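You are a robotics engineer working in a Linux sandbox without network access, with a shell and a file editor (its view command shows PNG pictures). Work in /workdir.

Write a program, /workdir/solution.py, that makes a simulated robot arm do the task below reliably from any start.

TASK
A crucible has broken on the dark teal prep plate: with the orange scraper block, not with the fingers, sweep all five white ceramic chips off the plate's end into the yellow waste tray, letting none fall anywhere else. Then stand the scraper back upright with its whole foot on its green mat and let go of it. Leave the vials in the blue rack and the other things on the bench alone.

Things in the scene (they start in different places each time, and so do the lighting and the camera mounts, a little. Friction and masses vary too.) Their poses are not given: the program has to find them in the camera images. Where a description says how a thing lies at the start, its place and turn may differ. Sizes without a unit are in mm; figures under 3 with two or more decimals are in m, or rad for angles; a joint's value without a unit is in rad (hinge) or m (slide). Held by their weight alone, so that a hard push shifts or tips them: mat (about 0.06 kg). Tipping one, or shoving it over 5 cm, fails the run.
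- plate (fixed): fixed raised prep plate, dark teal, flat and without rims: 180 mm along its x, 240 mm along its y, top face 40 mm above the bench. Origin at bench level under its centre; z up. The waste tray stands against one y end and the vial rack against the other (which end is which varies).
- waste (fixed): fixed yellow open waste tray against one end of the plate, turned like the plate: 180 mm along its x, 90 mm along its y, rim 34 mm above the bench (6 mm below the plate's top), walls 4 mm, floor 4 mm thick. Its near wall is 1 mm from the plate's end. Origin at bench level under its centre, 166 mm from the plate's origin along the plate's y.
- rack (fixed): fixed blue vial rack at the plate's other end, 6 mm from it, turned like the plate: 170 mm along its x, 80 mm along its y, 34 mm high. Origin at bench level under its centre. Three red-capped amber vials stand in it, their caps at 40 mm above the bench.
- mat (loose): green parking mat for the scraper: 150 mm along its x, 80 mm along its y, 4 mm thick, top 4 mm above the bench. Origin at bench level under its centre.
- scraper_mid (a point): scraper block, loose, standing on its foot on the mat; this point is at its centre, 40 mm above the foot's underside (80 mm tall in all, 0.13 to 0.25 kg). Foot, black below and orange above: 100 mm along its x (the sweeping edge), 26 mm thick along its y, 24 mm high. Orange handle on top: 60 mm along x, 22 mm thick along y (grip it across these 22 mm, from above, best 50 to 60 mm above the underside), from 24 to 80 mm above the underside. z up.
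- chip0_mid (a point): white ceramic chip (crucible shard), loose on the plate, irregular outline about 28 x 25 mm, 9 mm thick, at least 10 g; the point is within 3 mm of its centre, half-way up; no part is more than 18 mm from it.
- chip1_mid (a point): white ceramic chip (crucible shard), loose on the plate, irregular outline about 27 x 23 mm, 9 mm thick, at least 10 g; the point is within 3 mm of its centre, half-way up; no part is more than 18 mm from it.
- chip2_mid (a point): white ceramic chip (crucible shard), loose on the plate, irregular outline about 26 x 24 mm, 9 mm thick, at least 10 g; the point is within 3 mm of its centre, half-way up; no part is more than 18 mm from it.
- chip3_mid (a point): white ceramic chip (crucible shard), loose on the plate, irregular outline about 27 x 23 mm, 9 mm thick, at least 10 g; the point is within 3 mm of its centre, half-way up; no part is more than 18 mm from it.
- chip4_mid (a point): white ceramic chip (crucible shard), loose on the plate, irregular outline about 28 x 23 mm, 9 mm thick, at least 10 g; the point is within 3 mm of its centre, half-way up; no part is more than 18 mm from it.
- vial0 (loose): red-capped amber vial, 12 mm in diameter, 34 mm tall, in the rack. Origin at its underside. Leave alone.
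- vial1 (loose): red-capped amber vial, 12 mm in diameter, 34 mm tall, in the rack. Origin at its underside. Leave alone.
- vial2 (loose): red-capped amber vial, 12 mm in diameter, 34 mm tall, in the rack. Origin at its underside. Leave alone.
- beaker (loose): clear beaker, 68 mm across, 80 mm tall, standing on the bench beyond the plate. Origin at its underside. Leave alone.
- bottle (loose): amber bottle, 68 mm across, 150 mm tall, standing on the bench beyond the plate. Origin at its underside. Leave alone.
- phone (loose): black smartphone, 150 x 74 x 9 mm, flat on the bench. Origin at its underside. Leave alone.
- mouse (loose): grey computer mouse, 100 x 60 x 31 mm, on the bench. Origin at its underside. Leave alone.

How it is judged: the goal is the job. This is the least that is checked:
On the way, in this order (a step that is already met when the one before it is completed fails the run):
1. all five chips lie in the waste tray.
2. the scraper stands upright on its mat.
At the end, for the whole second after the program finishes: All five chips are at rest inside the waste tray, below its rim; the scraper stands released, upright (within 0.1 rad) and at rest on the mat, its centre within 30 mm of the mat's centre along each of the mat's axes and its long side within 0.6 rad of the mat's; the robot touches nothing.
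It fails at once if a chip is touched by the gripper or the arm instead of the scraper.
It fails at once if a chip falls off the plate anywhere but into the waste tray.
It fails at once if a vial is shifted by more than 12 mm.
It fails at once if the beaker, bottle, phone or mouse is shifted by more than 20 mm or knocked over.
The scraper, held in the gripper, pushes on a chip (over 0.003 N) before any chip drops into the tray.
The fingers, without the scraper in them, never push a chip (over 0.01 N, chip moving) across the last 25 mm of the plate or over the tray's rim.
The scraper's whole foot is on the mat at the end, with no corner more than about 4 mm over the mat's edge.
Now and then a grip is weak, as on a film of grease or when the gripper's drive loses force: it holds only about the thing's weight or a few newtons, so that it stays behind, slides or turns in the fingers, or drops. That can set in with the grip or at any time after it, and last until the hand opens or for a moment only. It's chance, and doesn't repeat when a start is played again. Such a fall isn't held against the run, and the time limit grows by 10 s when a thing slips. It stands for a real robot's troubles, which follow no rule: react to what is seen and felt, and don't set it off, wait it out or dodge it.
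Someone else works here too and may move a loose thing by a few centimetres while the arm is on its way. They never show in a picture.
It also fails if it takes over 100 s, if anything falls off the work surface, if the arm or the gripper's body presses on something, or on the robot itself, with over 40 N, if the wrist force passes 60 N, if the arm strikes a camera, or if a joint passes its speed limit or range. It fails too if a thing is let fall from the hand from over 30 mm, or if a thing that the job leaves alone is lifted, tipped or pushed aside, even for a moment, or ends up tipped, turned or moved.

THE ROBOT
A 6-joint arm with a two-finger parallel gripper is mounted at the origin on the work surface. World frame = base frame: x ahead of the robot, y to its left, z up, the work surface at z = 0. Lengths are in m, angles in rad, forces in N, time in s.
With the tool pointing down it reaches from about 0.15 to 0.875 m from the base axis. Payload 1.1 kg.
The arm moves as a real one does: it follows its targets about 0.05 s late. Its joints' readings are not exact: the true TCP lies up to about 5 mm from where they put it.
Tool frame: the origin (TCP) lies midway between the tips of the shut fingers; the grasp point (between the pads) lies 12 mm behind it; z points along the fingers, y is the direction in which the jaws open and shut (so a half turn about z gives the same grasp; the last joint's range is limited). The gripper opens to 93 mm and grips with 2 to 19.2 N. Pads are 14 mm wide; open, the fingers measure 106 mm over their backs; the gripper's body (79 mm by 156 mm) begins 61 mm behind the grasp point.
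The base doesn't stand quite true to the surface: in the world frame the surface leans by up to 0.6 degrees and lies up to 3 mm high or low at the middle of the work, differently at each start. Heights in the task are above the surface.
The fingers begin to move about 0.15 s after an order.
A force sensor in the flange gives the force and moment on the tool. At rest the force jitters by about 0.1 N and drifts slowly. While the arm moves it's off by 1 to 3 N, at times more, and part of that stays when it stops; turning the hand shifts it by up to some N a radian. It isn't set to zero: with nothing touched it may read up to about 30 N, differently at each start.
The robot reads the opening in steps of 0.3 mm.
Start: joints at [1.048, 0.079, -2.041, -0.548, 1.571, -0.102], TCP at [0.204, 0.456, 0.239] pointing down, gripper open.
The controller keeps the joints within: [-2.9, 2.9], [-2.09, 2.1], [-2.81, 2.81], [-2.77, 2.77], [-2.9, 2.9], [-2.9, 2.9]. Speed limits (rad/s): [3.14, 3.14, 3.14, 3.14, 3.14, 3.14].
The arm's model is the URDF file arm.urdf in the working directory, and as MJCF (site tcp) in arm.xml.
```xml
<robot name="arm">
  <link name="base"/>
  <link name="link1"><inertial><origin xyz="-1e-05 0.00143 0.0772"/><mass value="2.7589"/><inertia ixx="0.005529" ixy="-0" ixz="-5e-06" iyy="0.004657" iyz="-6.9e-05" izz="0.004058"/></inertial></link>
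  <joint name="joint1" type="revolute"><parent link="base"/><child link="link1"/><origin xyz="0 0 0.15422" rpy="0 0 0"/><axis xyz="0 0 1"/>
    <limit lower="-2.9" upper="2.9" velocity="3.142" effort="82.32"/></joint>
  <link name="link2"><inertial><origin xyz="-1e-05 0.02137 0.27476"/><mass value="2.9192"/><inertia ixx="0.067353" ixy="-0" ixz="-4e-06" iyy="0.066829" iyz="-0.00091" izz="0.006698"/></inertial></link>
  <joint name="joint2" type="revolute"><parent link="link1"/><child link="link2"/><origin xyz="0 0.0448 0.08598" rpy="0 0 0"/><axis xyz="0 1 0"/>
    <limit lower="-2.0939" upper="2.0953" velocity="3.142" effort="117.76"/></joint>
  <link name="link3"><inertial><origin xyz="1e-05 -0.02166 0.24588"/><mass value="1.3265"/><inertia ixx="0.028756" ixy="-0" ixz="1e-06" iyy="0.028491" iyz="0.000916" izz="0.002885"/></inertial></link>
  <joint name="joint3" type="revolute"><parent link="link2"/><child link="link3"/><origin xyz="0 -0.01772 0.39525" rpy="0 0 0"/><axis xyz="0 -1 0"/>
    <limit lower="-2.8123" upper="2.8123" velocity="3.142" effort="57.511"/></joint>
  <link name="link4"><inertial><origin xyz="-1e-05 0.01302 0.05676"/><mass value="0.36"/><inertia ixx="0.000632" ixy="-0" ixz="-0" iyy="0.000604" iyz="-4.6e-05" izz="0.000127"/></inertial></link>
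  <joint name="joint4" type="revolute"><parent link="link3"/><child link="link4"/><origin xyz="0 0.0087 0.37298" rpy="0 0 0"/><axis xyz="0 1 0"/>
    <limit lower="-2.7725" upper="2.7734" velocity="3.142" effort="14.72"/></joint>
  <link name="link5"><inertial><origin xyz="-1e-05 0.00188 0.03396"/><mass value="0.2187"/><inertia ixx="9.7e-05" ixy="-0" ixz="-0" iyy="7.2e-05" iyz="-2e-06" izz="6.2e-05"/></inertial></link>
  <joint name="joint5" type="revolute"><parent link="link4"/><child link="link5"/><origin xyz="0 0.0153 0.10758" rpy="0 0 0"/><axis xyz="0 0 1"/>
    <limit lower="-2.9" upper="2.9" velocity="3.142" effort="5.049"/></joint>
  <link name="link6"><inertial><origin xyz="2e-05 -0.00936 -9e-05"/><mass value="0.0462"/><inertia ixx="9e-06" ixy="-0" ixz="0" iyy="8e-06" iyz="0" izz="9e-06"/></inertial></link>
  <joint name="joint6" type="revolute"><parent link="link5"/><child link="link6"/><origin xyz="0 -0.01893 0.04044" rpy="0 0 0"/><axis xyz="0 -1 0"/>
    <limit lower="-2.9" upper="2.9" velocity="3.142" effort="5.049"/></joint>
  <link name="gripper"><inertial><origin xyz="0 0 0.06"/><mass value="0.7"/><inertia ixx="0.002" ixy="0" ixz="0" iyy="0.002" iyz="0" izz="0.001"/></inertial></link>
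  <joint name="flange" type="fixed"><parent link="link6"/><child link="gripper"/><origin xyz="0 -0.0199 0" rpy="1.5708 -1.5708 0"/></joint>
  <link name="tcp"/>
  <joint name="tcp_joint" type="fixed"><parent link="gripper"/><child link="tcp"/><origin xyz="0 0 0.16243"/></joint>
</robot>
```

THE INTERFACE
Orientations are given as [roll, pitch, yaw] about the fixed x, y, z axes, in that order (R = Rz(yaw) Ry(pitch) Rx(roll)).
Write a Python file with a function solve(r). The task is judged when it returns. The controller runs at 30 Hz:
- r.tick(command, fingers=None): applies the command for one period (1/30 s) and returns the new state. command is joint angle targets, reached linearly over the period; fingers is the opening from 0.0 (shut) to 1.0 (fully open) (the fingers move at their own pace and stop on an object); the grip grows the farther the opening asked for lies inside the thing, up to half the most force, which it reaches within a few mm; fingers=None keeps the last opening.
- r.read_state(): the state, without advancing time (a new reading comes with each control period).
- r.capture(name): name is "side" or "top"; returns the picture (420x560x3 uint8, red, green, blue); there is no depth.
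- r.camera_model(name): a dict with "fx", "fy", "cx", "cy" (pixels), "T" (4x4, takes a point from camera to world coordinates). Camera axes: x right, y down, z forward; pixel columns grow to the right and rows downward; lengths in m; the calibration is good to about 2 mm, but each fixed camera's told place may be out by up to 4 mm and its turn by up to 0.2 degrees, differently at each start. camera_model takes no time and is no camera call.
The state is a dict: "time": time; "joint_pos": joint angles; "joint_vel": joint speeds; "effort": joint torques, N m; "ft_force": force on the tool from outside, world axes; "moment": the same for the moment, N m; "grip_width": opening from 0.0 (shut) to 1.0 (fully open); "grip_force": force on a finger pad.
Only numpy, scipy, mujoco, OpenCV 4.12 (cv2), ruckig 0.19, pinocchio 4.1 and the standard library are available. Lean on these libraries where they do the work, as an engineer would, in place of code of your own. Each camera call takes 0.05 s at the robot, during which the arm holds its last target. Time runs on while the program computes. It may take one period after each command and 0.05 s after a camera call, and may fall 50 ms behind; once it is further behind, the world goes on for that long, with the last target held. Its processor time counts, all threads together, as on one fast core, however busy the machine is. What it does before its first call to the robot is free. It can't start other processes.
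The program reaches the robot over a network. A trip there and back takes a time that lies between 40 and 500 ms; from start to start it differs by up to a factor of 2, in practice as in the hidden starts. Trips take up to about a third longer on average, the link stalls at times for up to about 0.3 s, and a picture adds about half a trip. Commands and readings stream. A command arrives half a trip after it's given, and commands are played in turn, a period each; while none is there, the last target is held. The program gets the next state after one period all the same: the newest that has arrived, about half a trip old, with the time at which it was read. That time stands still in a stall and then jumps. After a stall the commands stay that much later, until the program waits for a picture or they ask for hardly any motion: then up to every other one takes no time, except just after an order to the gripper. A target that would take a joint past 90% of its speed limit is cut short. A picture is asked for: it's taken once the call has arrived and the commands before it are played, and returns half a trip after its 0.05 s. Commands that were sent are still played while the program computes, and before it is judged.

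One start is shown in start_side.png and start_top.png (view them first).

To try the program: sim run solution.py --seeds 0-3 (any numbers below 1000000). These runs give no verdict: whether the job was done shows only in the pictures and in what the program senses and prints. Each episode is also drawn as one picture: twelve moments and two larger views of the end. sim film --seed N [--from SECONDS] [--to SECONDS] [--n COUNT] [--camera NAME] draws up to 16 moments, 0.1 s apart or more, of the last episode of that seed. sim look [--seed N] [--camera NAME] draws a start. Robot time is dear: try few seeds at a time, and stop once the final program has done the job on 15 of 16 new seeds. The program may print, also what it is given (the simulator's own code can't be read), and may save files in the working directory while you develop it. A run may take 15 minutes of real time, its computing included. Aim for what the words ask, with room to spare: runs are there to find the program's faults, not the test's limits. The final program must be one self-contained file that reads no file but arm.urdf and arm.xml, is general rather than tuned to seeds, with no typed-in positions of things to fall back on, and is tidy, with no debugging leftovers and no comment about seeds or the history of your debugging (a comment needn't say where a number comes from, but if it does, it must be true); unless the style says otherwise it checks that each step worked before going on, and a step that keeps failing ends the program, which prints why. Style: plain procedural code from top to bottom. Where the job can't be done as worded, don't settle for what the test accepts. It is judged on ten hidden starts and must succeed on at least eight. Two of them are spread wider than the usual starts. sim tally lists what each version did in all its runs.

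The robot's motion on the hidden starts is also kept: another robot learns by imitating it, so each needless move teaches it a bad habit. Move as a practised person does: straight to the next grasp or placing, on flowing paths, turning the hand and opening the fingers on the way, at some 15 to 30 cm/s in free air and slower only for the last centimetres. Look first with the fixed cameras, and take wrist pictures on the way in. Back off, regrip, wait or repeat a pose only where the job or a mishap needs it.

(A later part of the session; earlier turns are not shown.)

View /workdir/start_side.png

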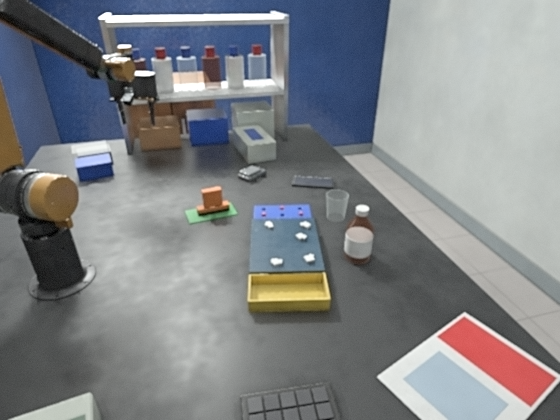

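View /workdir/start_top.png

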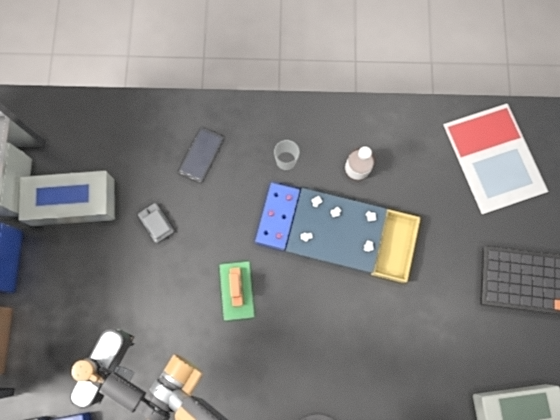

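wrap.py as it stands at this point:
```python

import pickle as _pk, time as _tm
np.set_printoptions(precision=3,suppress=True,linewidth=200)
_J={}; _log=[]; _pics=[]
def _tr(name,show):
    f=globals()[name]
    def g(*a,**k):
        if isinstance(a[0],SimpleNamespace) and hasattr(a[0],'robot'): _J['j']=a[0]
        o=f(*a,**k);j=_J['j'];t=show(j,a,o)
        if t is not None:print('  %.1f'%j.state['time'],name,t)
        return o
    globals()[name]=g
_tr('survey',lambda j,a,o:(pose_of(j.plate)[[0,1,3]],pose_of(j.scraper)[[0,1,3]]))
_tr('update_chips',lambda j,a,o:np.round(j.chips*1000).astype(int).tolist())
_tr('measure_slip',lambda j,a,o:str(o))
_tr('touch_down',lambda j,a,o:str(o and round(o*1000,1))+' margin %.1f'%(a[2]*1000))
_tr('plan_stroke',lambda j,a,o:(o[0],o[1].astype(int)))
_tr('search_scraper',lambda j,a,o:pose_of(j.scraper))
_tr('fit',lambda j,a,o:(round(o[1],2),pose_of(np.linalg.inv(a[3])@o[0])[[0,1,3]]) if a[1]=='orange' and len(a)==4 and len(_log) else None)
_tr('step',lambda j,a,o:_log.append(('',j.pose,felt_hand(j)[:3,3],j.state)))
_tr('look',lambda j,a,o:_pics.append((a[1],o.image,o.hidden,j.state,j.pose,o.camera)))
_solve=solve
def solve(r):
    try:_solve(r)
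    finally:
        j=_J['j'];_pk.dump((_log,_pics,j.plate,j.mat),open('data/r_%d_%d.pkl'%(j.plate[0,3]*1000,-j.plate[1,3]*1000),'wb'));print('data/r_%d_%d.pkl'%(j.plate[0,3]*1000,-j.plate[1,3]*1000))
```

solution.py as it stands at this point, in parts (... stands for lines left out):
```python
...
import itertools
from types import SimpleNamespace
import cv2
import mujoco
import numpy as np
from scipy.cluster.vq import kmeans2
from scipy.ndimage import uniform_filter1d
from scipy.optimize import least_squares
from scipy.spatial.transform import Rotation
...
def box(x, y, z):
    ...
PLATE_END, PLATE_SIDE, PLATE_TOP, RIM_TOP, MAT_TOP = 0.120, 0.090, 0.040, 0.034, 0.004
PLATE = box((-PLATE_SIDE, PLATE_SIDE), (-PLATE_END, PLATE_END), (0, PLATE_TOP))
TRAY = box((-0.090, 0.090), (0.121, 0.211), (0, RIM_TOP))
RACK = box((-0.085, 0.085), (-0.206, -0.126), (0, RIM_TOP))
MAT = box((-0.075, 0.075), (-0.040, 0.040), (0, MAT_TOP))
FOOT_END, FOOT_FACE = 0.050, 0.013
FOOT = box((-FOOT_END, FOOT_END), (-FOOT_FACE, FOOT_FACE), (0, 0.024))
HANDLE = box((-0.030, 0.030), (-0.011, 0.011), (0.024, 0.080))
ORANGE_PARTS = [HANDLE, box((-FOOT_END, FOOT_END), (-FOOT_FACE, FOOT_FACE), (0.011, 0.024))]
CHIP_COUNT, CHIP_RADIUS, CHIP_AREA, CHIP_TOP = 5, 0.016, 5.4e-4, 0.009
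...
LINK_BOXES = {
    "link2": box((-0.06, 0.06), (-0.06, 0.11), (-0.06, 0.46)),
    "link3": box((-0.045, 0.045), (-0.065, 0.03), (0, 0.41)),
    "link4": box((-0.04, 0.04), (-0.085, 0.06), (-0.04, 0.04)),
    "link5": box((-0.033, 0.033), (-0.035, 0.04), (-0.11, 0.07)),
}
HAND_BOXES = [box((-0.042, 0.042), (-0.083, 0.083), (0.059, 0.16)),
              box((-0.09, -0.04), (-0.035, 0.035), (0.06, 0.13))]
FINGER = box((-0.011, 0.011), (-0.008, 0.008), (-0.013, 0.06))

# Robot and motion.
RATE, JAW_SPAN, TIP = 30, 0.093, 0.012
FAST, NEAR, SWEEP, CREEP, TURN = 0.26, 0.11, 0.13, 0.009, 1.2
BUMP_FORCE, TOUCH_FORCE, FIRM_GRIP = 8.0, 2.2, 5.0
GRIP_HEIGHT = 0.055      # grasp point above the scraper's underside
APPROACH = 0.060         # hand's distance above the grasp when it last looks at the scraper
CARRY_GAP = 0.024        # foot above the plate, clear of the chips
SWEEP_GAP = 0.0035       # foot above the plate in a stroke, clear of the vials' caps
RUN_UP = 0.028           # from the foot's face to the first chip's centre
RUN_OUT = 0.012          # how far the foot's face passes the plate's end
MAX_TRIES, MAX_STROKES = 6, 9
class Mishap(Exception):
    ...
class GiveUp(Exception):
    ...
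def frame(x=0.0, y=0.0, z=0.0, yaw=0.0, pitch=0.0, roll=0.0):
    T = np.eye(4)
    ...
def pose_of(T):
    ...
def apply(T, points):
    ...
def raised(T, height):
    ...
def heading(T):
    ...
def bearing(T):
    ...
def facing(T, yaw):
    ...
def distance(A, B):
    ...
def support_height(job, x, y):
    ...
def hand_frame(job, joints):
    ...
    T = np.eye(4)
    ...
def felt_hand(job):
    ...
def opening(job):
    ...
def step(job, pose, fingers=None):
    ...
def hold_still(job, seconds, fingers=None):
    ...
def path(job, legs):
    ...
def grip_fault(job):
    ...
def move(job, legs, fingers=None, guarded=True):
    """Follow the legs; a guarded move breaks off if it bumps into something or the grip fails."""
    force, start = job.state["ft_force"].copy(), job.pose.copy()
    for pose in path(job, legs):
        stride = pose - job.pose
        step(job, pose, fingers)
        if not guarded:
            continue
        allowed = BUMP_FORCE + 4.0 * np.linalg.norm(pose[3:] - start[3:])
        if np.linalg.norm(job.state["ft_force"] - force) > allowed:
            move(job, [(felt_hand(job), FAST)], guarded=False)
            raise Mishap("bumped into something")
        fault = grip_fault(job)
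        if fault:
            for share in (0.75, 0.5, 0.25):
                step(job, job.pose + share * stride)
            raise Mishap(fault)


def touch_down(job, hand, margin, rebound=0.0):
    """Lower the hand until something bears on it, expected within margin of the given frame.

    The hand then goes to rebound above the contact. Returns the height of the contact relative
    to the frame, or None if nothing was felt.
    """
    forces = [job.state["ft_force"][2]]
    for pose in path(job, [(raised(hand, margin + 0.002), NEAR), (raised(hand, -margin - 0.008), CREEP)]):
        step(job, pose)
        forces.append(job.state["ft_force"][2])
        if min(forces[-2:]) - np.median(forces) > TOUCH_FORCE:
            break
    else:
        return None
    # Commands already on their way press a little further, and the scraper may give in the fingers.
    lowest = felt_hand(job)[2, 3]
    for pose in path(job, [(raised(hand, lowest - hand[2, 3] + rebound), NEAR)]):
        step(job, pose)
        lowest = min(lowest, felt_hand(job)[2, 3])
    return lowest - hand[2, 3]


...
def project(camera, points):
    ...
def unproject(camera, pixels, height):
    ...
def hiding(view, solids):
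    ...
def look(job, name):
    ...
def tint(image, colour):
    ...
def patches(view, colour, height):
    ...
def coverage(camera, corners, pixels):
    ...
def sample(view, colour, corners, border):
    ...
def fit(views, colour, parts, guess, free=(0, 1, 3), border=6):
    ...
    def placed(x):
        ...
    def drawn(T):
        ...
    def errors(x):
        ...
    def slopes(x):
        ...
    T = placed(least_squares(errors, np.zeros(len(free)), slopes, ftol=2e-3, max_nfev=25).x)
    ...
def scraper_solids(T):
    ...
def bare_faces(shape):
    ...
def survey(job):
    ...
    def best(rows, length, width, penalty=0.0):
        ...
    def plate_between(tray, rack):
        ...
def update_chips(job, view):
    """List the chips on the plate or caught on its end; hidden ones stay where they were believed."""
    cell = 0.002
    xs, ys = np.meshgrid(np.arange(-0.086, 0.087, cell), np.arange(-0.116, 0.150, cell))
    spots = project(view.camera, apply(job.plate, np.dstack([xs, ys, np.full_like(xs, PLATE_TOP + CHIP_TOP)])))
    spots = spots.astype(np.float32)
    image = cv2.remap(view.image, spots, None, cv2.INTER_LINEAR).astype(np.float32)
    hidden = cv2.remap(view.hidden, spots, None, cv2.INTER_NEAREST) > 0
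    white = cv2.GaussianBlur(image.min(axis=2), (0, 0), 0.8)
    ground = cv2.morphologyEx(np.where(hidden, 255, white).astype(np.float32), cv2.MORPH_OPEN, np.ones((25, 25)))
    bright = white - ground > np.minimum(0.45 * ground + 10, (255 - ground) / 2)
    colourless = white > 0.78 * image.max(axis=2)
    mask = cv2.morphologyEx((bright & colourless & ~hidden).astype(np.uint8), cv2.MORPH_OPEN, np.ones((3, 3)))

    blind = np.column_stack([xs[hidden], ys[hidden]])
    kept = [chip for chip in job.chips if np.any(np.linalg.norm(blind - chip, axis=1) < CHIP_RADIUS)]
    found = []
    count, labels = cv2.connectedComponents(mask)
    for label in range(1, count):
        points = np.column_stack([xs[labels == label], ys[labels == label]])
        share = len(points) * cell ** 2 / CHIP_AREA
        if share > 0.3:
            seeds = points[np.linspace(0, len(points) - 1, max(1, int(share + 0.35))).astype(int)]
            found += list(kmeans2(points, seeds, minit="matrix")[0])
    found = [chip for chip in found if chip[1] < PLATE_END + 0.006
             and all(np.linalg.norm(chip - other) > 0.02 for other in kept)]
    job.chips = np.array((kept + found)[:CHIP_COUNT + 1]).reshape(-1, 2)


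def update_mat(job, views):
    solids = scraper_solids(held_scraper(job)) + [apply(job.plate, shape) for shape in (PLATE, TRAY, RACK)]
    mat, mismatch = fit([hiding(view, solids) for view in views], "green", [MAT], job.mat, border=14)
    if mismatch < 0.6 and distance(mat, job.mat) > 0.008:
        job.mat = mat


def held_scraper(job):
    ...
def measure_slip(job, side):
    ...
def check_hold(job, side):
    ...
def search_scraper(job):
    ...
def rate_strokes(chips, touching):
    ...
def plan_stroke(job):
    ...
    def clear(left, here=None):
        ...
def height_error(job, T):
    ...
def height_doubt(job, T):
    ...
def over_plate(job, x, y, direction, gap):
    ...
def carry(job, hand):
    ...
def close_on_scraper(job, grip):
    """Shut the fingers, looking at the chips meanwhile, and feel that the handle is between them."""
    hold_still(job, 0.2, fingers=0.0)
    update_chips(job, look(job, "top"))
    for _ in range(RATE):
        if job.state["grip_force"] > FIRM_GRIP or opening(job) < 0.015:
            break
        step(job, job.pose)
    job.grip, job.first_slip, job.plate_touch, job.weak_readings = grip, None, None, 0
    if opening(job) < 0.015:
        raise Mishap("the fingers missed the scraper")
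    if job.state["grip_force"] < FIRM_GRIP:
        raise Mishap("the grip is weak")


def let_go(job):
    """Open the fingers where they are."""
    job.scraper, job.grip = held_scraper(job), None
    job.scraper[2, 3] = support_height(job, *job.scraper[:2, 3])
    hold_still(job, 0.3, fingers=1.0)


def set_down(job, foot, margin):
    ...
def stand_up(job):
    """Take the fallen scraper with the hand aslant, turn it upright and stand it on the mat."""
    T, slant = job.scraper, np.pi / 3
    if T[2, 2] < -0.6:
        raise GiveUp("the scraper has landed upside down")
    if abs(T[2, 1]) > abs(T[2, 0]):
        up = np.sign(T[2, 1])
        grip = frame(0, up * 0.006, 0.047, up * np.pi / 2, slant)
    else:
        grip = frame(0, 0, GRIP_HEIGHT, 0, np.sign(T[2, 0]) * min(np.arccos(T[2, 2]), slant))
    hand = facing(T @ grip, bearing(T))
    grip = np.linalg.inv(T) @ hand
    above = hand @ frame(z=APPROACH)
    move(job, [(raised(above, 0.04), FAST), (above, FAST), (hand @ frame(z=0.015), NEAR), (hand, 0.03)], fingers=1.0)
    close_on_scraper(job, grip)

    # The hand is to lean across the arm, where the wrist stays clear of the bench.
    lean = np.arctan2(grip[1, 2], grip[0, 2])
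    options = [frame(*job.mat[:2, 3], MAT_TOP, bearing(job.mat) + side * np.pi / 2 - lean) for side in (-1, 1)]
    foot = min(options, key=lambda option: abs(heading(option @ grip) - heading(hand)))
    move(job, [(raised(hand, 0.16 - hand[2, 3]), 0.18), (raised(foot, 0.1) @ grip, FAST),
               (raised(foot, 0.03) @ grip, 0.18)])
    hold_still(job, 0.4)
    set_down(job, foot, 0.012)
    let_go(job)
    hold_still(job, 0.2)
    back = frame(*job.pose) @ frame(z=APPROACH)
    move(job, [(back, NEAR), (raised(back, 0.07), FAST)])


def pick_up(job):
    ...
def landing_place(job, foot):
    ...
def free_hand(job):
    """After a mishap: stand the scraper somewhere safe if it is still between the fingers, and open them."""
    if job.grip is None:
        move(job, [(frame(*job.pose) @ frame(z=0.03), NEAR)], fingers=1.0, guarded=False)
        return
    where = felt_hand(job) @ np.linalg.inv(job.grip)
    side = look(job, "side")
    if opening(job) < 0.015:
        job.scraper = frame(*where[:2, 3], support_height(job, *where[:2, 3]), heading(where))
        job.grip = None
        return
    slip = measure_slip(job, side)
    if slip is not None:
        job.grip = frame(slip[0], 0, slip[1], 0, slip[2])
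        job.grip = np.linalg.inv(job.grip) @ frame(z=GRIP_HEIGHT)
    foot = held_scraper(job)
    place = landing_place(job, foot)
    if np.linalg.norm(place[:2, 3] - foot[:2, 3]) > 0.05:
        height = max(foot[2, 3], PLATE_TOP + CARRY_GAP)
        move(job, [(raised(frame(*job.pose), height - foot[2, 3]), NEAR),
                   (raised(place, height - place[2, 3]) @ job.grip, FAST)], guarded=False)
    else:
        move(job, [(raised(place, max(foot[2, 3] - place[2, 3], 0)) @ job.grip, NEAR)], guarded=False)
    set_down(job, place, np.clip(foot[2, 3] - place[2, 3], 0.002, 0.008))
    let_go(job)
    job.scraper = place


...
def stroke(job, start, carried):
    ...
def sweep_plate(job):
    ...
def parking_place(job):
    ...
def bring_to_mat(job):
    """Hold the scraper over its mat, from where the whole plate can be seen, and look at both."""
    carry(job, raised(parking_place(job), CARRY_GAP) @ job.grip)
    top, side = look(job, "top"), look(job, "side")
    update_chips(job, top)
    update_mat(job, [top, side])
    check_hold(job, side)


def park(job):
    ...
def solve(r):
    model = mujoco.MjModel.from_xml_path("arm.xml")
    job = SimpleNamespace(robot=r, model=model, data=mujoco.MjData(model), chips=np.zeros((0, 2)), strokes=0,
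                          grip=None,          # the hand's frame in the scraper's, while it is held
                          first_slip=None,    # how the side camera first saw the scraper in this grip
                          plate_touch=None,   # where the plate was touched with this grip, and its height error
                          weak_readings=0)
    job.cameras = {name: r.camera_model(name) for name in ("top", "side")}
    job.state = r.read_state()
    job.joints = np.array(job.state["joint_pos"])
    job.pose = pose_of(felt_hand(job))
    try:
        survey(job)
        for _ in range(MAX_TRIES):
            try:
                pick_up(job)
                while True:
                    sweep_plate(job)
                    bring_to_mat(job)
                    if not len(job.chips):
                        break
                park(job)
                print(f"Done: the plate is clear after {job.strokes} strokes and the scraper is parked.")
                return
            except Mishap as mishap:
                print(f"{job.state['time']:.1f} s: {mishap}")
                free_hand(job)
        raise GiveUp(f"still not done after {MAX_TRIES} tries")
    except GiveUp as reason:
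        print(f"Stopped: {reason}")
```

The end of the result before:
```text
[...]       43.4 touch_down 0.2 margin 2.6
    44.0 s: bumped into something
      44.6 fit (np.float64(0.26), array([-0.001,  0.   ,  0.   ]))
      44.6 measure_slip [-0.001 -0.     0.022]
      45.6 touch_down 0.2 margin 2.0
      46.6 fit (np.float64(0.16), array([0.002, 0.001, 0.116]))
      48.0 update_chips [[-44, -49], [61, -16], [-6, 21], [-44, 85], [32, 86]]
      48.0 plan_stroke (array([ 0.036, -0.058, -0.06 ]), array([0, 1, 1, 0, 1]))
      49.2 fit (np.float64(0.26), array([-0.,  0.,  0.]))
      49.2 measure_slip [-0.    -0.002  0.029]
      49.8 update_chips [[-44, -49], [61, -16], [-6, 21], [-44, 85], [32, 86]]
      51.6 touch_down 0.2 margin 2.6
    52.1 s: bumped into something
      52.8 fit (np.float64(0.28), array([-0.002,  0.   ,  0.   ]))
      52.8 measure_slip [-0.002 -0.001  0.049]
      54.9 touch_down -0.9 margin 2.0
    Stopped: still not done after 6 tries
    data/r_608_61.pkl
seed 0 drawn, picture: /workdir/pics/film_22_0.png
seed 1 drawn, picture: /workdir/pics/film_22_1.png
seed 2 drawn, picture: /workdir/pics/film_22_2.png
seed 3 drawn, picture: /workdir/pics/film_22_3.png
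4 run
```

```bash
cd /workdir; cat > vl.py <<'E'
import pickle,sys,numpy as np,cv2
np.set_printoptions(precision=2,suppress=True,linewidth=200)
log,pics,pl,mat=pickle.load(open(sys.argv[1],'rb'))
a,b,n=float(sys.argv[2]),float(sys.argv[3]),int(sys.argv[4])
if n:
  for i,(tag,p,x,s) in enumerate(log):
    if a<=s['time']<=b and i%n==0:print(round(s['time'],2),np.round(p[:3]*1000,1),np.round(x*1000,1),np.round(s['ft_force'],1),s['moment'],round(s['grip_width']*93,1),round(s['grip_force'],1))
o=[]
for name,im,h,s,p,c in pics:
    if a<=s['time']<=b:
        im=cv2.resize(im[...,::-1],None,fx=2,fy=2);cv2.drawContours(im,cv2.findContours(cv2.resize(h,None,fx=2,fy=2,interpolation=0),0,2)[0],-1,(255,0,255));im=im[220:700,300:940].copy();cv2.putText(im,'%.1f'%s['time'],(5,25),0,.8,(0,255,255),2);o.append(im)
while len(o)%3:o.append(o[0]*0)
if o:cv2.imwrite('m1.png',np.vstack([np.hstack(o[i:i+3]) for i in range(0,len(o),3)]))
E
python vl.py data/r_608_61.pkl 9 12 2; python vl.py data/r_587_113.pkl 14.5 16.2 2;  python vl.py data/r_587_113.pkl 19.5 25 0
```

View /workdir/m1.png

```text
9.07 [ 647.1 -118.2  118.9] [ 647.  -118.1  118.9] [ 2.1 -0.6 -2.8] [-0.02 -0.03 -0.01] 21.9 9.6
9.13 [ 647.1 -118.2  118. ] [ 647.  -118.1  118.9] [ 2.2 -0.8 -2.9] [-0.02 -0.02 -0.01] 21.9 9.6
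9.19 [ 647.1 -118.2  115.4] [ 647.  -118.1  118.9] [ 2.  -0.9 -2.7] [-0.03 -0.03 -0.01] 21.9 9.6
9.26 [ 647.1 -118.2  111.6] [ 647.  -118.1  119. ] [ 2.  -0.7 -2.6] [-0.03 -0.03 -0.01] 21.9 9.6
9.33 [ 647.1 -118.2  107.7] [ 647.  -118.1  118.9] [ 2.1 -0.8 -2.6] [-0.02 -0.03 -0.01] 21.9 9.6
9.39 [ 647.1 -118.2  104.8] [ 647.  -118.1  118.9] [ 2.  -0.8 -2.8] [-0.02 -0.02 -0.  ] 21.9 9.6
9.47 [ 647.1 -118.2  103.4] [ 647.1 -118.1  119. ] [ 1.9 -0.8 -2.5] [-0.02 -0.03 -0.01] 21.9 9.6
9.52 [ 647.1 -118.2  102.7] [ 647.2 -118.1  118.8] [ 2.  -0.8 -2.3] [-0.02 -0.02 -0.01] 21.9 9.6
9.6 [ 647.1 -118.2  102.1] [ 647.8 -118.3  117.4] [ 1.8 -1.  -1.6] [-0.02 -0.03 -0.  ] 21.9 9.6
9.67 [ 647.1 -118.2  101.5] [ 648.3 -118.4  114.5] [ 2.7 -1.4 -1.5] [-0.04 -0.07 -0.  ] 21.9 9.6
9.73 [ 647.1 -118.2  100.9] [ 648.  -118.3  110.3] [ 2.4 -1.5 -1.9] [-0.03 -0.03 -0.01] 21.9 9.6
9.8 [ 647.1 -118.2  100.3] [ 647.5 -118.2  106. ] [ 2.1 -1.  -2.2] [-0.03 -0.04 -0.01] 21.9 9.6
9.85 [ 647.1 -118.2   99.7] [ 647.1 -118.1  103.7] [ 2.2 -1.2 -2.5] [-0.03 -0.03 -0.  ] 21.9 9.6
9.92 [ 647.1 -118.2   99.1] [ 647.  -118.1  102.3] [ 2.2 -1.2 -2.2] [-0.03 -0.03 -0.01] 21.9 9.6
10.0 [ 647.1 -118.2   98.5] [ 647.3 -118.1  102.2] [ 2.2 -1.2 -1.9] [-0.03 -0.04 -0.01] 21.9 9.6
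10.07 [ 647.1 -118.2   97.9] [ 647.4 -118.2  102. ] [ 2.3 -0.8 -2. ] [-0.03 -0.04 -0.01] 21.9 9.6
10.13 [ 647.1 -118.2   97.3] [ 647.3 -118.1  101.5] [ 2.  -1.2 -1.7] [-0.03 -0.03 -0.01] 21.9 9.6
10.18 [ 647.1 -118.2   96.7] [ 647.3 -118.1  101. ] [ 2.3 -1.1 -2. ] [-0.03 -0.04 -0.01] 21.9 9.6
10.27 [ 647.1 -118.2   96.1] [ 647.2 -118.1  100.2] [ 2.2 -1.6 -2.1] [-0.03 -0.04 -0.01] 21.9 9.6
10.32 [ 647.1 -118.2   95.5] [ 647.2 -118.1   99.8] [ 2.1 -1.4 -2.2] [-0.03 -0.03 -0.01] 21.9 9.6
10.38 [ 647.1 -118.2   94.9] [ 647.2 -118.1   99.1] [ 1.9 -1.2 -2.3] [-0.03 -0.03 -0.01] 21.9 9.6
10.45 [ 647.1 -118.2   94.3] [ 647.1 -118.1   98.5] [ 1.8 -1.1 -2.2] [-0.03 -0.02 -0.01] 21.9 9.6
10.53 [ 647.1 -118.2   93.7] [ 647.1 -118.1   97.7] [ 2.1 -0.9 -1.9] [-0.03 -0.03 -0.01] 21.9 9.6
10.59 [ 647.1 -118.2   93.1] [ 647.1 -118.1   97.2] [ 2.  -0.9 -2.2] [-0.03 -0.03 -0.01] 21.9 9.6
10.67 [ 647.1 -118.2   92.5] [ 647.1 -118.1   96.5] [ 2.3 -1.3 -2.3] [-0.04 -0.03 -0.01] 21.9 9.6
10.72 [ 647.1 -118.2   91.9] [ 647.1 -118.1   96. ] [ 2.5 -1.2 -2.6] [-0.03 -0.04 -0.01] 21.9 9.6
10.79 [ 647.1 -118.2   91.3] [ 647.1 -118.1   95.4] [ 2.  -1.  -1.9] [-0.02 -0.05 -0.01] 21.9 9.6
10.84 [ 647.1 -118.2   90.7] [ 647.3 -118.1   95.3] [ 0.5 -0.4  1.2] [ 0.08  0.29 -0.01] 21.9 9.6
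10.93 [ 647.1 -118.2   91.1] [ 647.6 -118.2   95.3] [-1.4  0.1  4.6] [ 0.17  0.59 -0.01] 21.9 9.6
10.99 [ 647.1 -118.2   92.4] [ 647.9 -118.2   95.3] [-2.5  0.6  7.3] [ 0.28  0.84 -0.01] 21.9 9.6
11.07 [ 647.1 -118.2   94.6] [ 648.1 -118.3   95.2] [-3.8  0.9  9.2] [ 0.34  1.05 -0.01] 21.9 9.6
11.12 [ 647.1 -118.2   96.8] [ 648.3 -118.3   95.2] [-3.9  1.2 10.1] [ 0.36  1.08 -0.03] 21.9 9.6
11.2 [ 647.1 -118.2   98.3] [ 648.6 -118.4   95.2] [-5.3  1.6 12.9] [ 0.44  1.31 -0.02] 21.9 9.6
11.27 [ 647.1 -118.2   98.8] [ 648.9 -118.4   95.1] [-6.6  1.5 14.5] [ 0.51  1.49 -0.01] 21.9 9.6
11.32 [ 647.1 -118.    98.8] [ 649.  -118.4   95.1] [-7.1  1.4 15. ] [ 0.52  1.58 -0.01] 21.9 9.6
11.38 [ 647.  -116.9   98.8] [ 649.  -118.4   95.1] [-7.2  1.7 15.2] [ 0.51  1.57 -0.01] 21.9 9.6
11.46 [ 646.9 -115.8   98.7] [ 648.9 -118.4   95.2] [ 4.3 -0.7  3.3] [ 0.02 -0.41 -0.03] 21.9 9.6
11.53 [ 647.2 -116.2   98.2] [ 648.1 -118.3   95.2] [ 3.7 -1.6  0.4] [-0.16 -0.36 -0.  ] 21.9 9.6
11.6 [ 647.7 -116.9   97.2] [ 646.9 -118.    95.6] [ 2.1 -1.3 -2.4] [-0.03 -0.03 -0.01] 21.9 9.6
11.67 [ 648.3 -117.6   96.2] [ 646.5 -117.9   96.4] [ 2.3 -1.2 -2.7] [-0.04 -0.02 -0.01] 21.9 9.6
11.72 [ 648.8 -118.2   95.5] [ 646.6 -117.9   97. ] [ 2.1 -1.2 -2.4] [-0.03 -0.03 -0.01] 21.9 9.6
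11.79 [ 648.9 -118.4   95.1] [ 646.6 -117.9   97.4] [ 2.2 -1.6 -2.6] [-0.06 -0.04 -0.02] 21.9 9.6
14.55 [ 572.3 -209.8   95. ] [ 573.  -210.3   99.2] [-3.3 -4.2 -1.8] [-0.03  0.04 -0.08] 92.9 0.0
14.62 [ 572.3 -209.8   95. ] [ 572.9 -210.3   97. ] [-3.1 -4.2 -1.9] [-0.03  0.04 -0.08] 92.9 0.0
15.04 [ 572.3 -209.8   95. ] [ 572.4 -210.    95.4] [-3.  -4.4 -1.4] [-0.03  0.03 -0.08] 38.9 0.0
15.12 [ 572.3 -209.8   95. ] [ 572.5 -210.1   95.4] [-4.9 -3.4  4.4] [ 0.03  0.18 -0.17] 21.9 9.5
15.17 [ 572.3 -209.8   95.7] [ 572.5 -210.    95.4] [-4.1 -5.1  0.9] [-0.08  0.13 -0.09] 21.9 9.6
15.24 [ 572.3 -209.8   98.4] [ 572.5 -210.    95.4] [-3.7 -5.   0.1] [-0.08  0.13 -0.09] 21.9 9.6
15.31 [ 572.4 -210.7  103.7] [ 572.5 -210.    95.4] [-3.8 -5.1  0.1] [-0.08  0.13 -0.09] 21.9 9.6
15.38 [ 572.5 -213.5  110.3] [ 572.5 -210.    95.4] [-3.7 -5.2  0.2] [-0.08  0.13 -0.09] 21.9 9.6
15.45 [ 572.8 -218.   115.6] [ 572.5 -210.    95.4] [-0.9 -6.2 -0.2] [-0.25 -0.35 -0.08] 21.9 9.6
15.52 [ 573.1 -222.4  118.3] [ 571.2 -209.4   95.9] [-3.  -4.4 -4.1] [-0.03  0.02 -0.09] 21.9 9.6
15.58 [ 573.  -221.9  117.5] [ 570.3 -209.    99.6] [-3.9 -4.3 -5.2] [ 0.03  0.08 -0.08] 21.9 9.6
15.65 [ 572.7 -220.   114.3] [ 571.3 -211.5  107.1] [-3.5 -3.6 -4.2] [ 0.03  0.05 -0.07] 21.9 9.6
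15.72 [ 572.2 -216.8  108.7] [ 572.8 -216.5  114.8] [-3.2 -3.8 -3.6] [-0.02  0.04 -0.08] 21.9 9.6
15.78 [ 571.7 -213.2  102.5] [ 573.6 -221.6  119. ] [-3.3 -5.4 -3.5] [-0.15  0.05 -0.09] 21.9 9.6
15.85 [ 571.3 -210.6   98. ] [ 573.5 -222.5  119. ] [-3.2 -3.9 -3.2] [-0.    0.04 -0.08] 21.9 9.6
15.92 [ 571.2 -209.5   96.1] [ 573.5 -221.6  116.7] [-3.  -4.7 -2.8] [-0.09  0.04 -0.09] 21.9 9.6
15.98 [ 571.2 -209.4   95.9] [ 572.8 -218.3  110.8] [-3.2 -5.1 -2.9] [-0.05  0.04 -0.08] 21.9 9.6
```

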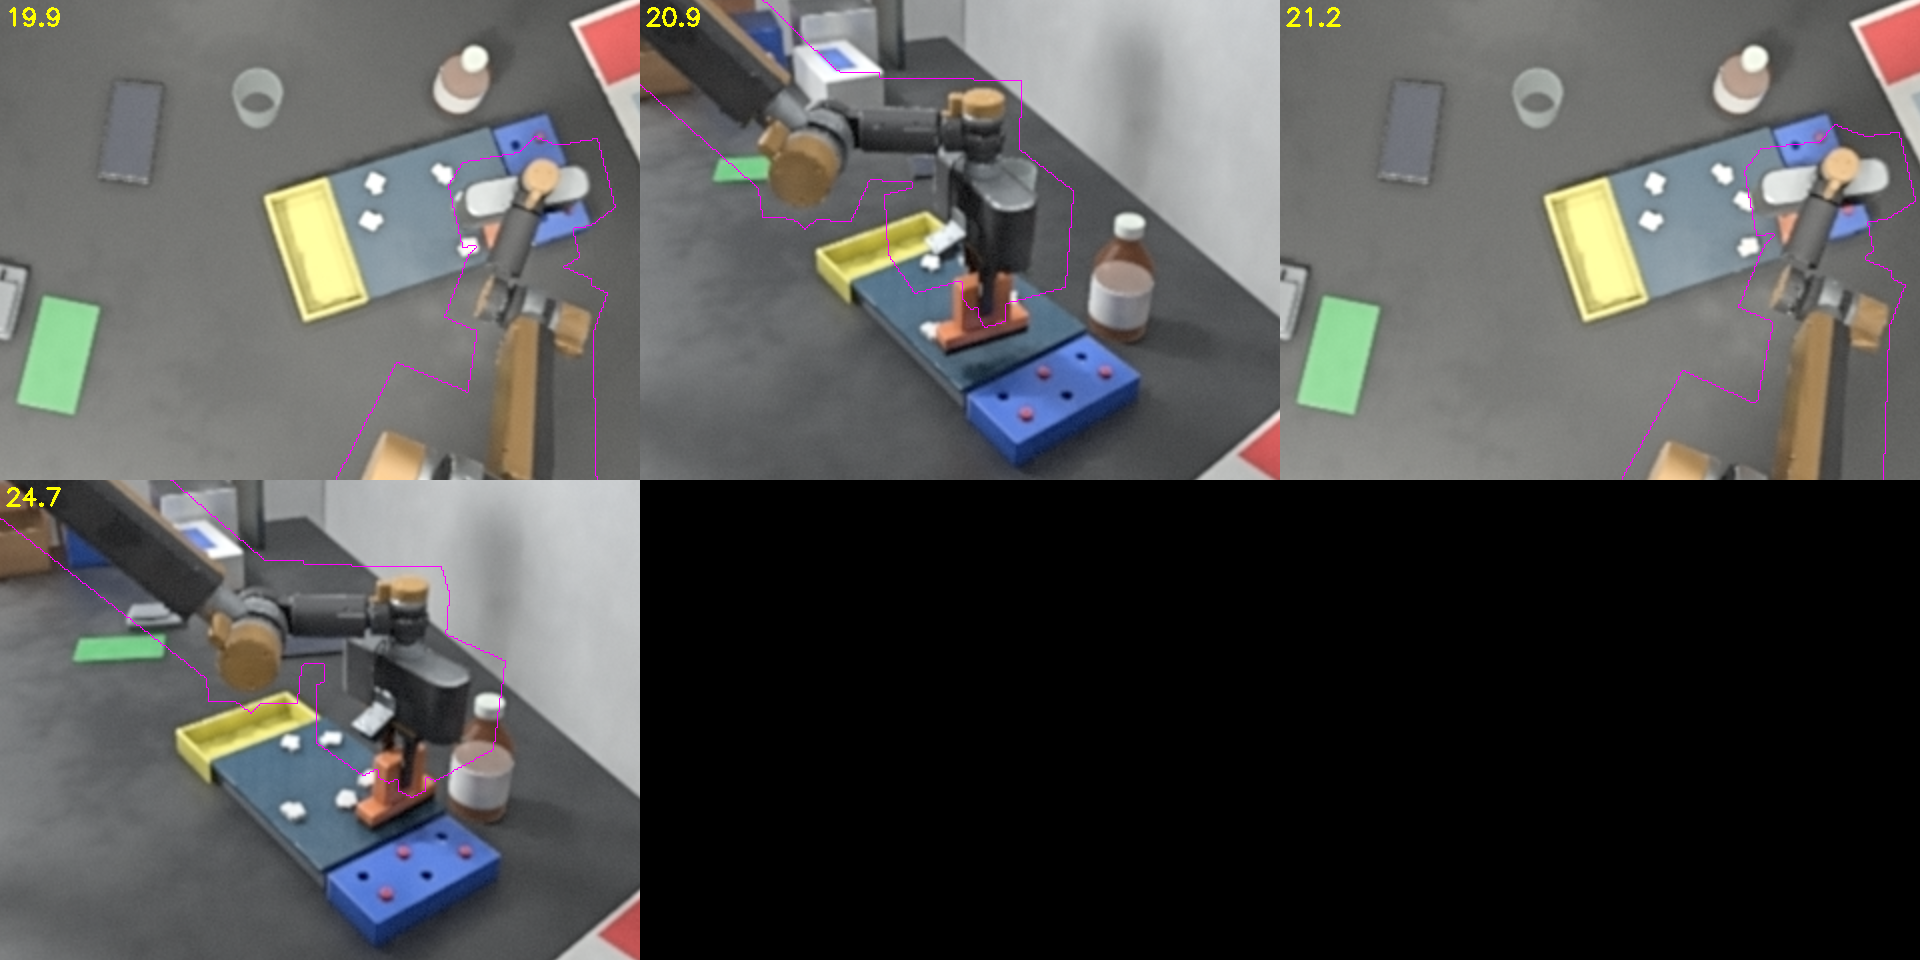

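```bash
cd /workdir; python - <<'E'
s=open('solution.py').read()
def rep(a,b):
    global s
    assert s.count(a)==1,(s.count(a),a)
    s=s.replace(a,b)
rep('''    force, start = job.state["ft_force"].copy(), job.pose.copy()
''','''    start = job.pose.copy()
    if job.state["time"] >= job.pressing_until:
        job.free_force = np.array(job.state["ft_force"])
''')
rep('''        allowed = BUMP_FORCE + 4.0 * np.linalg.norm(pose[3:] - start[3:])
        if np.linalg.norm(job.state["ft_force"] - force) > allowed:
''','''        allowed = BUMP_FORCE + 4.0 * np.linalg.norm(pose[3:] - start[3:])
        if job.state["time"] < job.pressing_until:
            allowed += 25.0
        if np.linalg.norm(job.state["ft_force"] - job.free_force) > allowed:
''')
rep('''            move(job, [(felt_hand(job), FAST)], guarded=False)
''','''            job.pressing_until = job.state["time"] + RELIEF_TIME
            move(job, [(felt_hand(job), FAST)], guarded=False)
''')
rep("(raised(hand, margin + 0.002), NEAR)","(raised(hand, margin), NEAR)")
rep('''    lowest = felt_hand(job)[2, 3]
    for pose in path(job, [(raised(hand, lowest - hand[2, 3] + rebound), NEAR)]):
''','''    lowest = felt_hand(job)[2, 3]
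    job.pressing_until = job.state["time"] + RELIEF_TIME
    relieved = pose_of(raised(hand, lowest - hand[2, 3]))
    for pose in np.linspace(job.pose, relieved, 4)[1:]:
        step(job, pose)
    for pose in path(job, [(raised(frame(*relieved), rebound), NEAR)]) if rebound else []:
''')
rep("0.13, 0.009, 1.2","0.13, 0.008, 1.2")
rep('''GRIP_HEIGHT = 0.055 ''','''RELIEF_TIME = 1.1        # seconds for which an intended contact may still show in the force readings
GRIP_HEIGHT = 0.055 ''')
rep('''    job.grip, job.first_slip, job.plate_touch, job.weak_readings = grip, None, None, 0
''','''    job.grip, job.first_slip, job.plate_touch, job.weak_readings = grip, None, None, 0
    job.pressing_until = job.state["time"] + RELIEF_TIME
''')
rep("weak_readings=0)","weak_readings=0, free_force=None, pressing_until=0.0)")
rep("(kept + found)[:CHIP_COUNT + 1]","(found + kept)[:CHIP_COUNT + 2]")
rep('''        job.grip = frame(slip[0], 0, slip[1], 0, slip[2])
        job.grip = np.linalg.inv(job.grip) @ frame(z=GRIP_HEIGHT)
    foot = held_scraper(job)
    place = landing_place(job, foot)
''','''        along, rise, turn = slip if job.first_slip is None else slip - job.first_slip
        job.grip = np.linalg.inv(frame(along, 0, rise, 0, turn)) @ job.grip
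    error = height_error(job, where)
    foot = raised(held_scraper(job), -error)
    place = landing_place(job, foot)
''')
a=s.index("    if np.linalg.norm(place[:2, 3] - foot[:2, 3]) > 0.05:");b=s.index("    let_go(job)\n    job.scraper = place")
s=s[:a]+'''    if np.linalg.norm(place[:2, 3] - foot[:2, 3]) > 0.05:
        height = max(foot[2, 3], PLATE_TOP + CARRY_GAP)
        legs = [(raised(frame(*job.pose), height - foot[2, 3]), NEAR)]
    else:
        height, legs = max(foot[2, 3], place[2, 3]), []
    move(job, legs + [(raised(place, height - place[2, 3] + error) @ job.grip, 0.18)], guarded=False)
    set_down(job, raised(place, error), min(height - place[2, 3], 0.010))
'''+s[b:]
rep('''def update_mat(job, views):''','''def chips_in_tray(job, view):
    """How many chips' worth of white is seen in the tray; piled ones hide each other."""
    cell = 0.002
    xs, ys = np.meshgrid(np.arange(-0.086, 0.087, cell), np.arange(0.125, 0.208, cell))
    spots = project(view.camera, apply(job.plate, np.dstack([xs, ys, np.full_like(xs, 0.015)])))
    image = cv2.remap(view.image, spots.astype(np.float32), None, cv2.INTER_LINEAR)
    return np.sum(image.min(axis=2) > 0.74 * image.max(axis=2)) * cell ** 2 / CHIP_AREA


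def update_mat(job, views):''')
rep('''    update_mat(job, [top, side])
''','''    job.in_tray = chips_in_tray(job, top)
    update_mat(job, [top, side])
''')
rep('''                print(f"Done: the plate is clear after {job.strokes} strokes and the scraper is parked.")
''','''                if job.in_tray < CHIP_COUNT / 2:
                    raise GiveUp("the plate is clear and the scraper parked, but too few chips show in the tray")
                print(f"Done: the chips are in the tray after {job.strokes} strokes and the scraper is parked.")
''')
rep("strokes=0,","strokes=0,\n                          in_tray=0.0,        # chips' worth of white last seen in the tray")
open('solution.py','w').write(s)
E
sed -i "s/^_tr('search_scraper'/_tr('chips_in_tray',lambda j,a,o:round(o,1))\n&/; s/and len(a)==4 and /and len(a)==4 and not _J.get('q') and j.grip is None and /" wrap.py
cat solution.py wrap.py > dev.py; sim run dev.py --seeds 1-4
```

```text
seed 1: ran (24.76 s, 0.06 s of it while the program computed)
  peaks (forces smoothed over 0.04 s; joint_speed as a share of its limit): {'wrist_N': 16.07, 'joint_speed': 0.29}
  printed:
      0.6 update_chips [[-7, -70], [43, -34], [-64, -33], [58, 60], [10, 83]]
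      0.6 survey (array([ 0.587, -0.113,  0.27 ]), array([0.426, 0.4  , 2.943]))
      2.5 fit (np.float64(0.1), array([-0.   ,  0.001, -0.02 ]))
      3.9 update_chips [[-7, -70], [-64, -33], [43, -34], [58, 60], [10, 83]]
      4.0 plan_stroke (array([-0.043, -0.105,  0.18 ]), array([1, 1, 0, 0, 1]))
      7.6 measure_slip [0.002 0.005 0.042]
      7.9 update_chips [[43, -34], [-64, -32], [58, 60], [10, 83], [-7, -70]]
      10.3 touch_down -1.1 margin 9.1
      13.4 measure_slip [0.001 0.002 0.023]
      13.4 plan_stroke (array([ 0.049, -0.075, -0.06 ]), array([1, 1]))
      14.8 update_chips [[59, 60], [43, -34]]
      18.0 measure_slip [-0.001  0.003  0.031]
      21.0 update_chips []
      21.0 chips_in_tray 5.6
      21.0 measure_slip [-0.002  0.002  0.062]
      21.9 touch_down 0.6 margin 2.2
      23.4 fit (np.float64(0.1), array([-0.002,  0.008, -0.016]))
    Done: the chips are in the tray after 2 strokes and the scraper is parked.
    data/r_587_113.pkl
seed 2: ran (26.11 s, 0.07 s of it while the program computed)
  peaks (forces smoothed over 0.04 s; joint_speed as a share of its limit): {'wrist_N': 11.19, 'joint_speed': 0.25}
  printed:
      0.6 update_chips [[58, -92], [-65, -64], [-3, -40], [-52, 5], [17, 38]]
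      0.6 survey (array([ 0.594, -0.198, -0.244]), array([0.429, 0.293, 2.865]))
      2.6 fit (np.float64(0.12), array([-0.   ,  0.002, -0.006]))
      4.0 update_chips [[58, -92], [-65, -64], [-2, -40], [-52, 4], [17, 38]]
      4.2 plan_stroke (array([-0.042, -0.107,  0.06 ]), array([0, 1, 1, 1, 0]))
      7.5 measure_slip [ 0.     0.005 -0.017]
      7.9 update_chips [[-52, 5], [17, 38], [58, -92], [-65, -64], [-2, -40]]
      10.6 touch_down -4.1 margin 8.6
      13.7 measure_slip [-0.     0.003 -0.005]
      13.7 plan_stroke (array([ 0.032, -0.133,  0.   ]), array([1, 1]))
      15.3 update_chips [[33, 68], [58, -92]]
      15.3 plan_stroke (array([ 0.032, -0.133,  0.   ]), array([1, 1]))
      18.9 measure_slip [-0.003  0.005  0.02 ]
      22.1 update_chips []
      22.1 chips_in_tray 4.9
      22.1 measure_slip [ 0.     0.002 -0.001]
      23.2 touch_down -0.3 margin 2.1
      24.7 fit (np.float64(0.14), array([-0.   ,  0.003, -0.006]))
    Done: the chips are in the tray after 2 strokes and the scraper is parked.
    data/r_593_197.pkl
seed 3: ran (26.94 s, 0.05 s of it while the program computed)
  peaks (forces smoothed over 0.04 s; joint_speed as a share of its limit): {'wrist_N': 15.33, 'joint_speed': 0.25}
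  printed:
      1.0 update_chips [[-44, -49], [61, -16], [-6, 21], [-44, 85], [32, 86]]
      1.0 survey (array([ 0.609, -0.062,  0.052]), array([0.52 , 0.354, 2.881]))
      3.5 fit (np.float64(0.12), array([ 0.   , -0.001,  0.031]))
      5.1 update_chips [[-44, -49], [61, -16], [-6, 21], [-44, 85], [32, 86]]
      5.1 plan_stroke (array([ 0.036, -0.058, -0.06 ]), array([0, 1, 1, 0, 1]))
      8.4 measure_slip [ 0.    -0.001  0.037]
      9.0 update_chips [[-6, 21], [-44, 85], [32, 86], [-44, -49], [61, -16]]
      11.2 touch_down 0.2 margin 7.5
      14.2 measure_slip [-0.006 -0.002  0.067]
      14.2 plan_stroke (array([-0.031, -0.089, -0.06 ]), array([1, 1]))
      15.9 update_chips [[-44, 85], [-44, -49]]
      19.4 measure_slip [ 0.    -0.002  0.005]
      22.6 update_chips []
      22.6 chips_in_tray 5.0
      22.6 measure_slip [ 0.    -0.002  0.013]
      23.8 touch_down 0.4 margin 2.1
      25.4 fit (np.float64(0.13), array([ 0.001, -0.004,  0.023]))
    Done: the chips are in the tray after 2 strokes and the scraper is parked.
    data/r_608_61.pkl
seed 4: ran (26.26 s, 0.06 s of it while the program computed)
  peaks (forces smoothed over 0.04 s; joint_speed as a share of its limit): {'wrist_N': 19.11, 'joint_speed': 0.16}
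  printed:
      0.9 update_chips [[-17, -89], [-49, -37], [21, -6], [-53, 70], [31, 74]]
      0.9 survey (array([ 0.522, -0.089, -0.252]), array([0.516, 0.341, 0.062]))
      3.3 fit (np.float64(0.1), array([-0.   , -0.001, -0.028]))
      5.0 update_chips [[-17, -89], [-49, -37], [21, -6], [-53, 70], [31, 74]]
      5.1 plan_stroke (array([ 0.028, -0.047,  0.   ]), array([0, 0, 1, 0, 1]))
      8.2 measure_slip [-0.    -0.001  0.035]
      8.7 update_chips [[-53, 70], [31, 74], [-17, -89], [-49, -37], [21, -6]]
      10.7 touch_down 0.5 margin 7.4
      13.6 measure_slip [ 0.    -0.     0.013]
      13.6 plan_stroke (array([-0.048, -0.127,  0.12 ]), array([1, 1, 1]))
      15.4 update_chips [[-49, -37], [-53, 70], [-17, -89]]
      19.1 measure_slip [-0.001 -0.     0.014]
      22.0 update_chips []
      22.0 chips_in_tray 5.0
      22.0 measure_slip [-0.002 -0.002  0.033]
      23.2 touch_down 0.2 margin 2.2
      24.8 fit (np.float64(0.11), array([ 0.001, -0.   ,  0.019]))
    Done: the chips are in the tray after 2 strokes and the scraper is parked.
    data/r_521_89.pkl
seed 1 drawn, picture: /workdir/pics/film_26_1.png
seed 2 drawn, picture: /workdir/pics/film_26_2.png
seed 3 drawn, picture: /workdir/pics/film_26_3.png
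seed 4 drawn, picture: /workdir/pics/film_26_4.png
4 run
```

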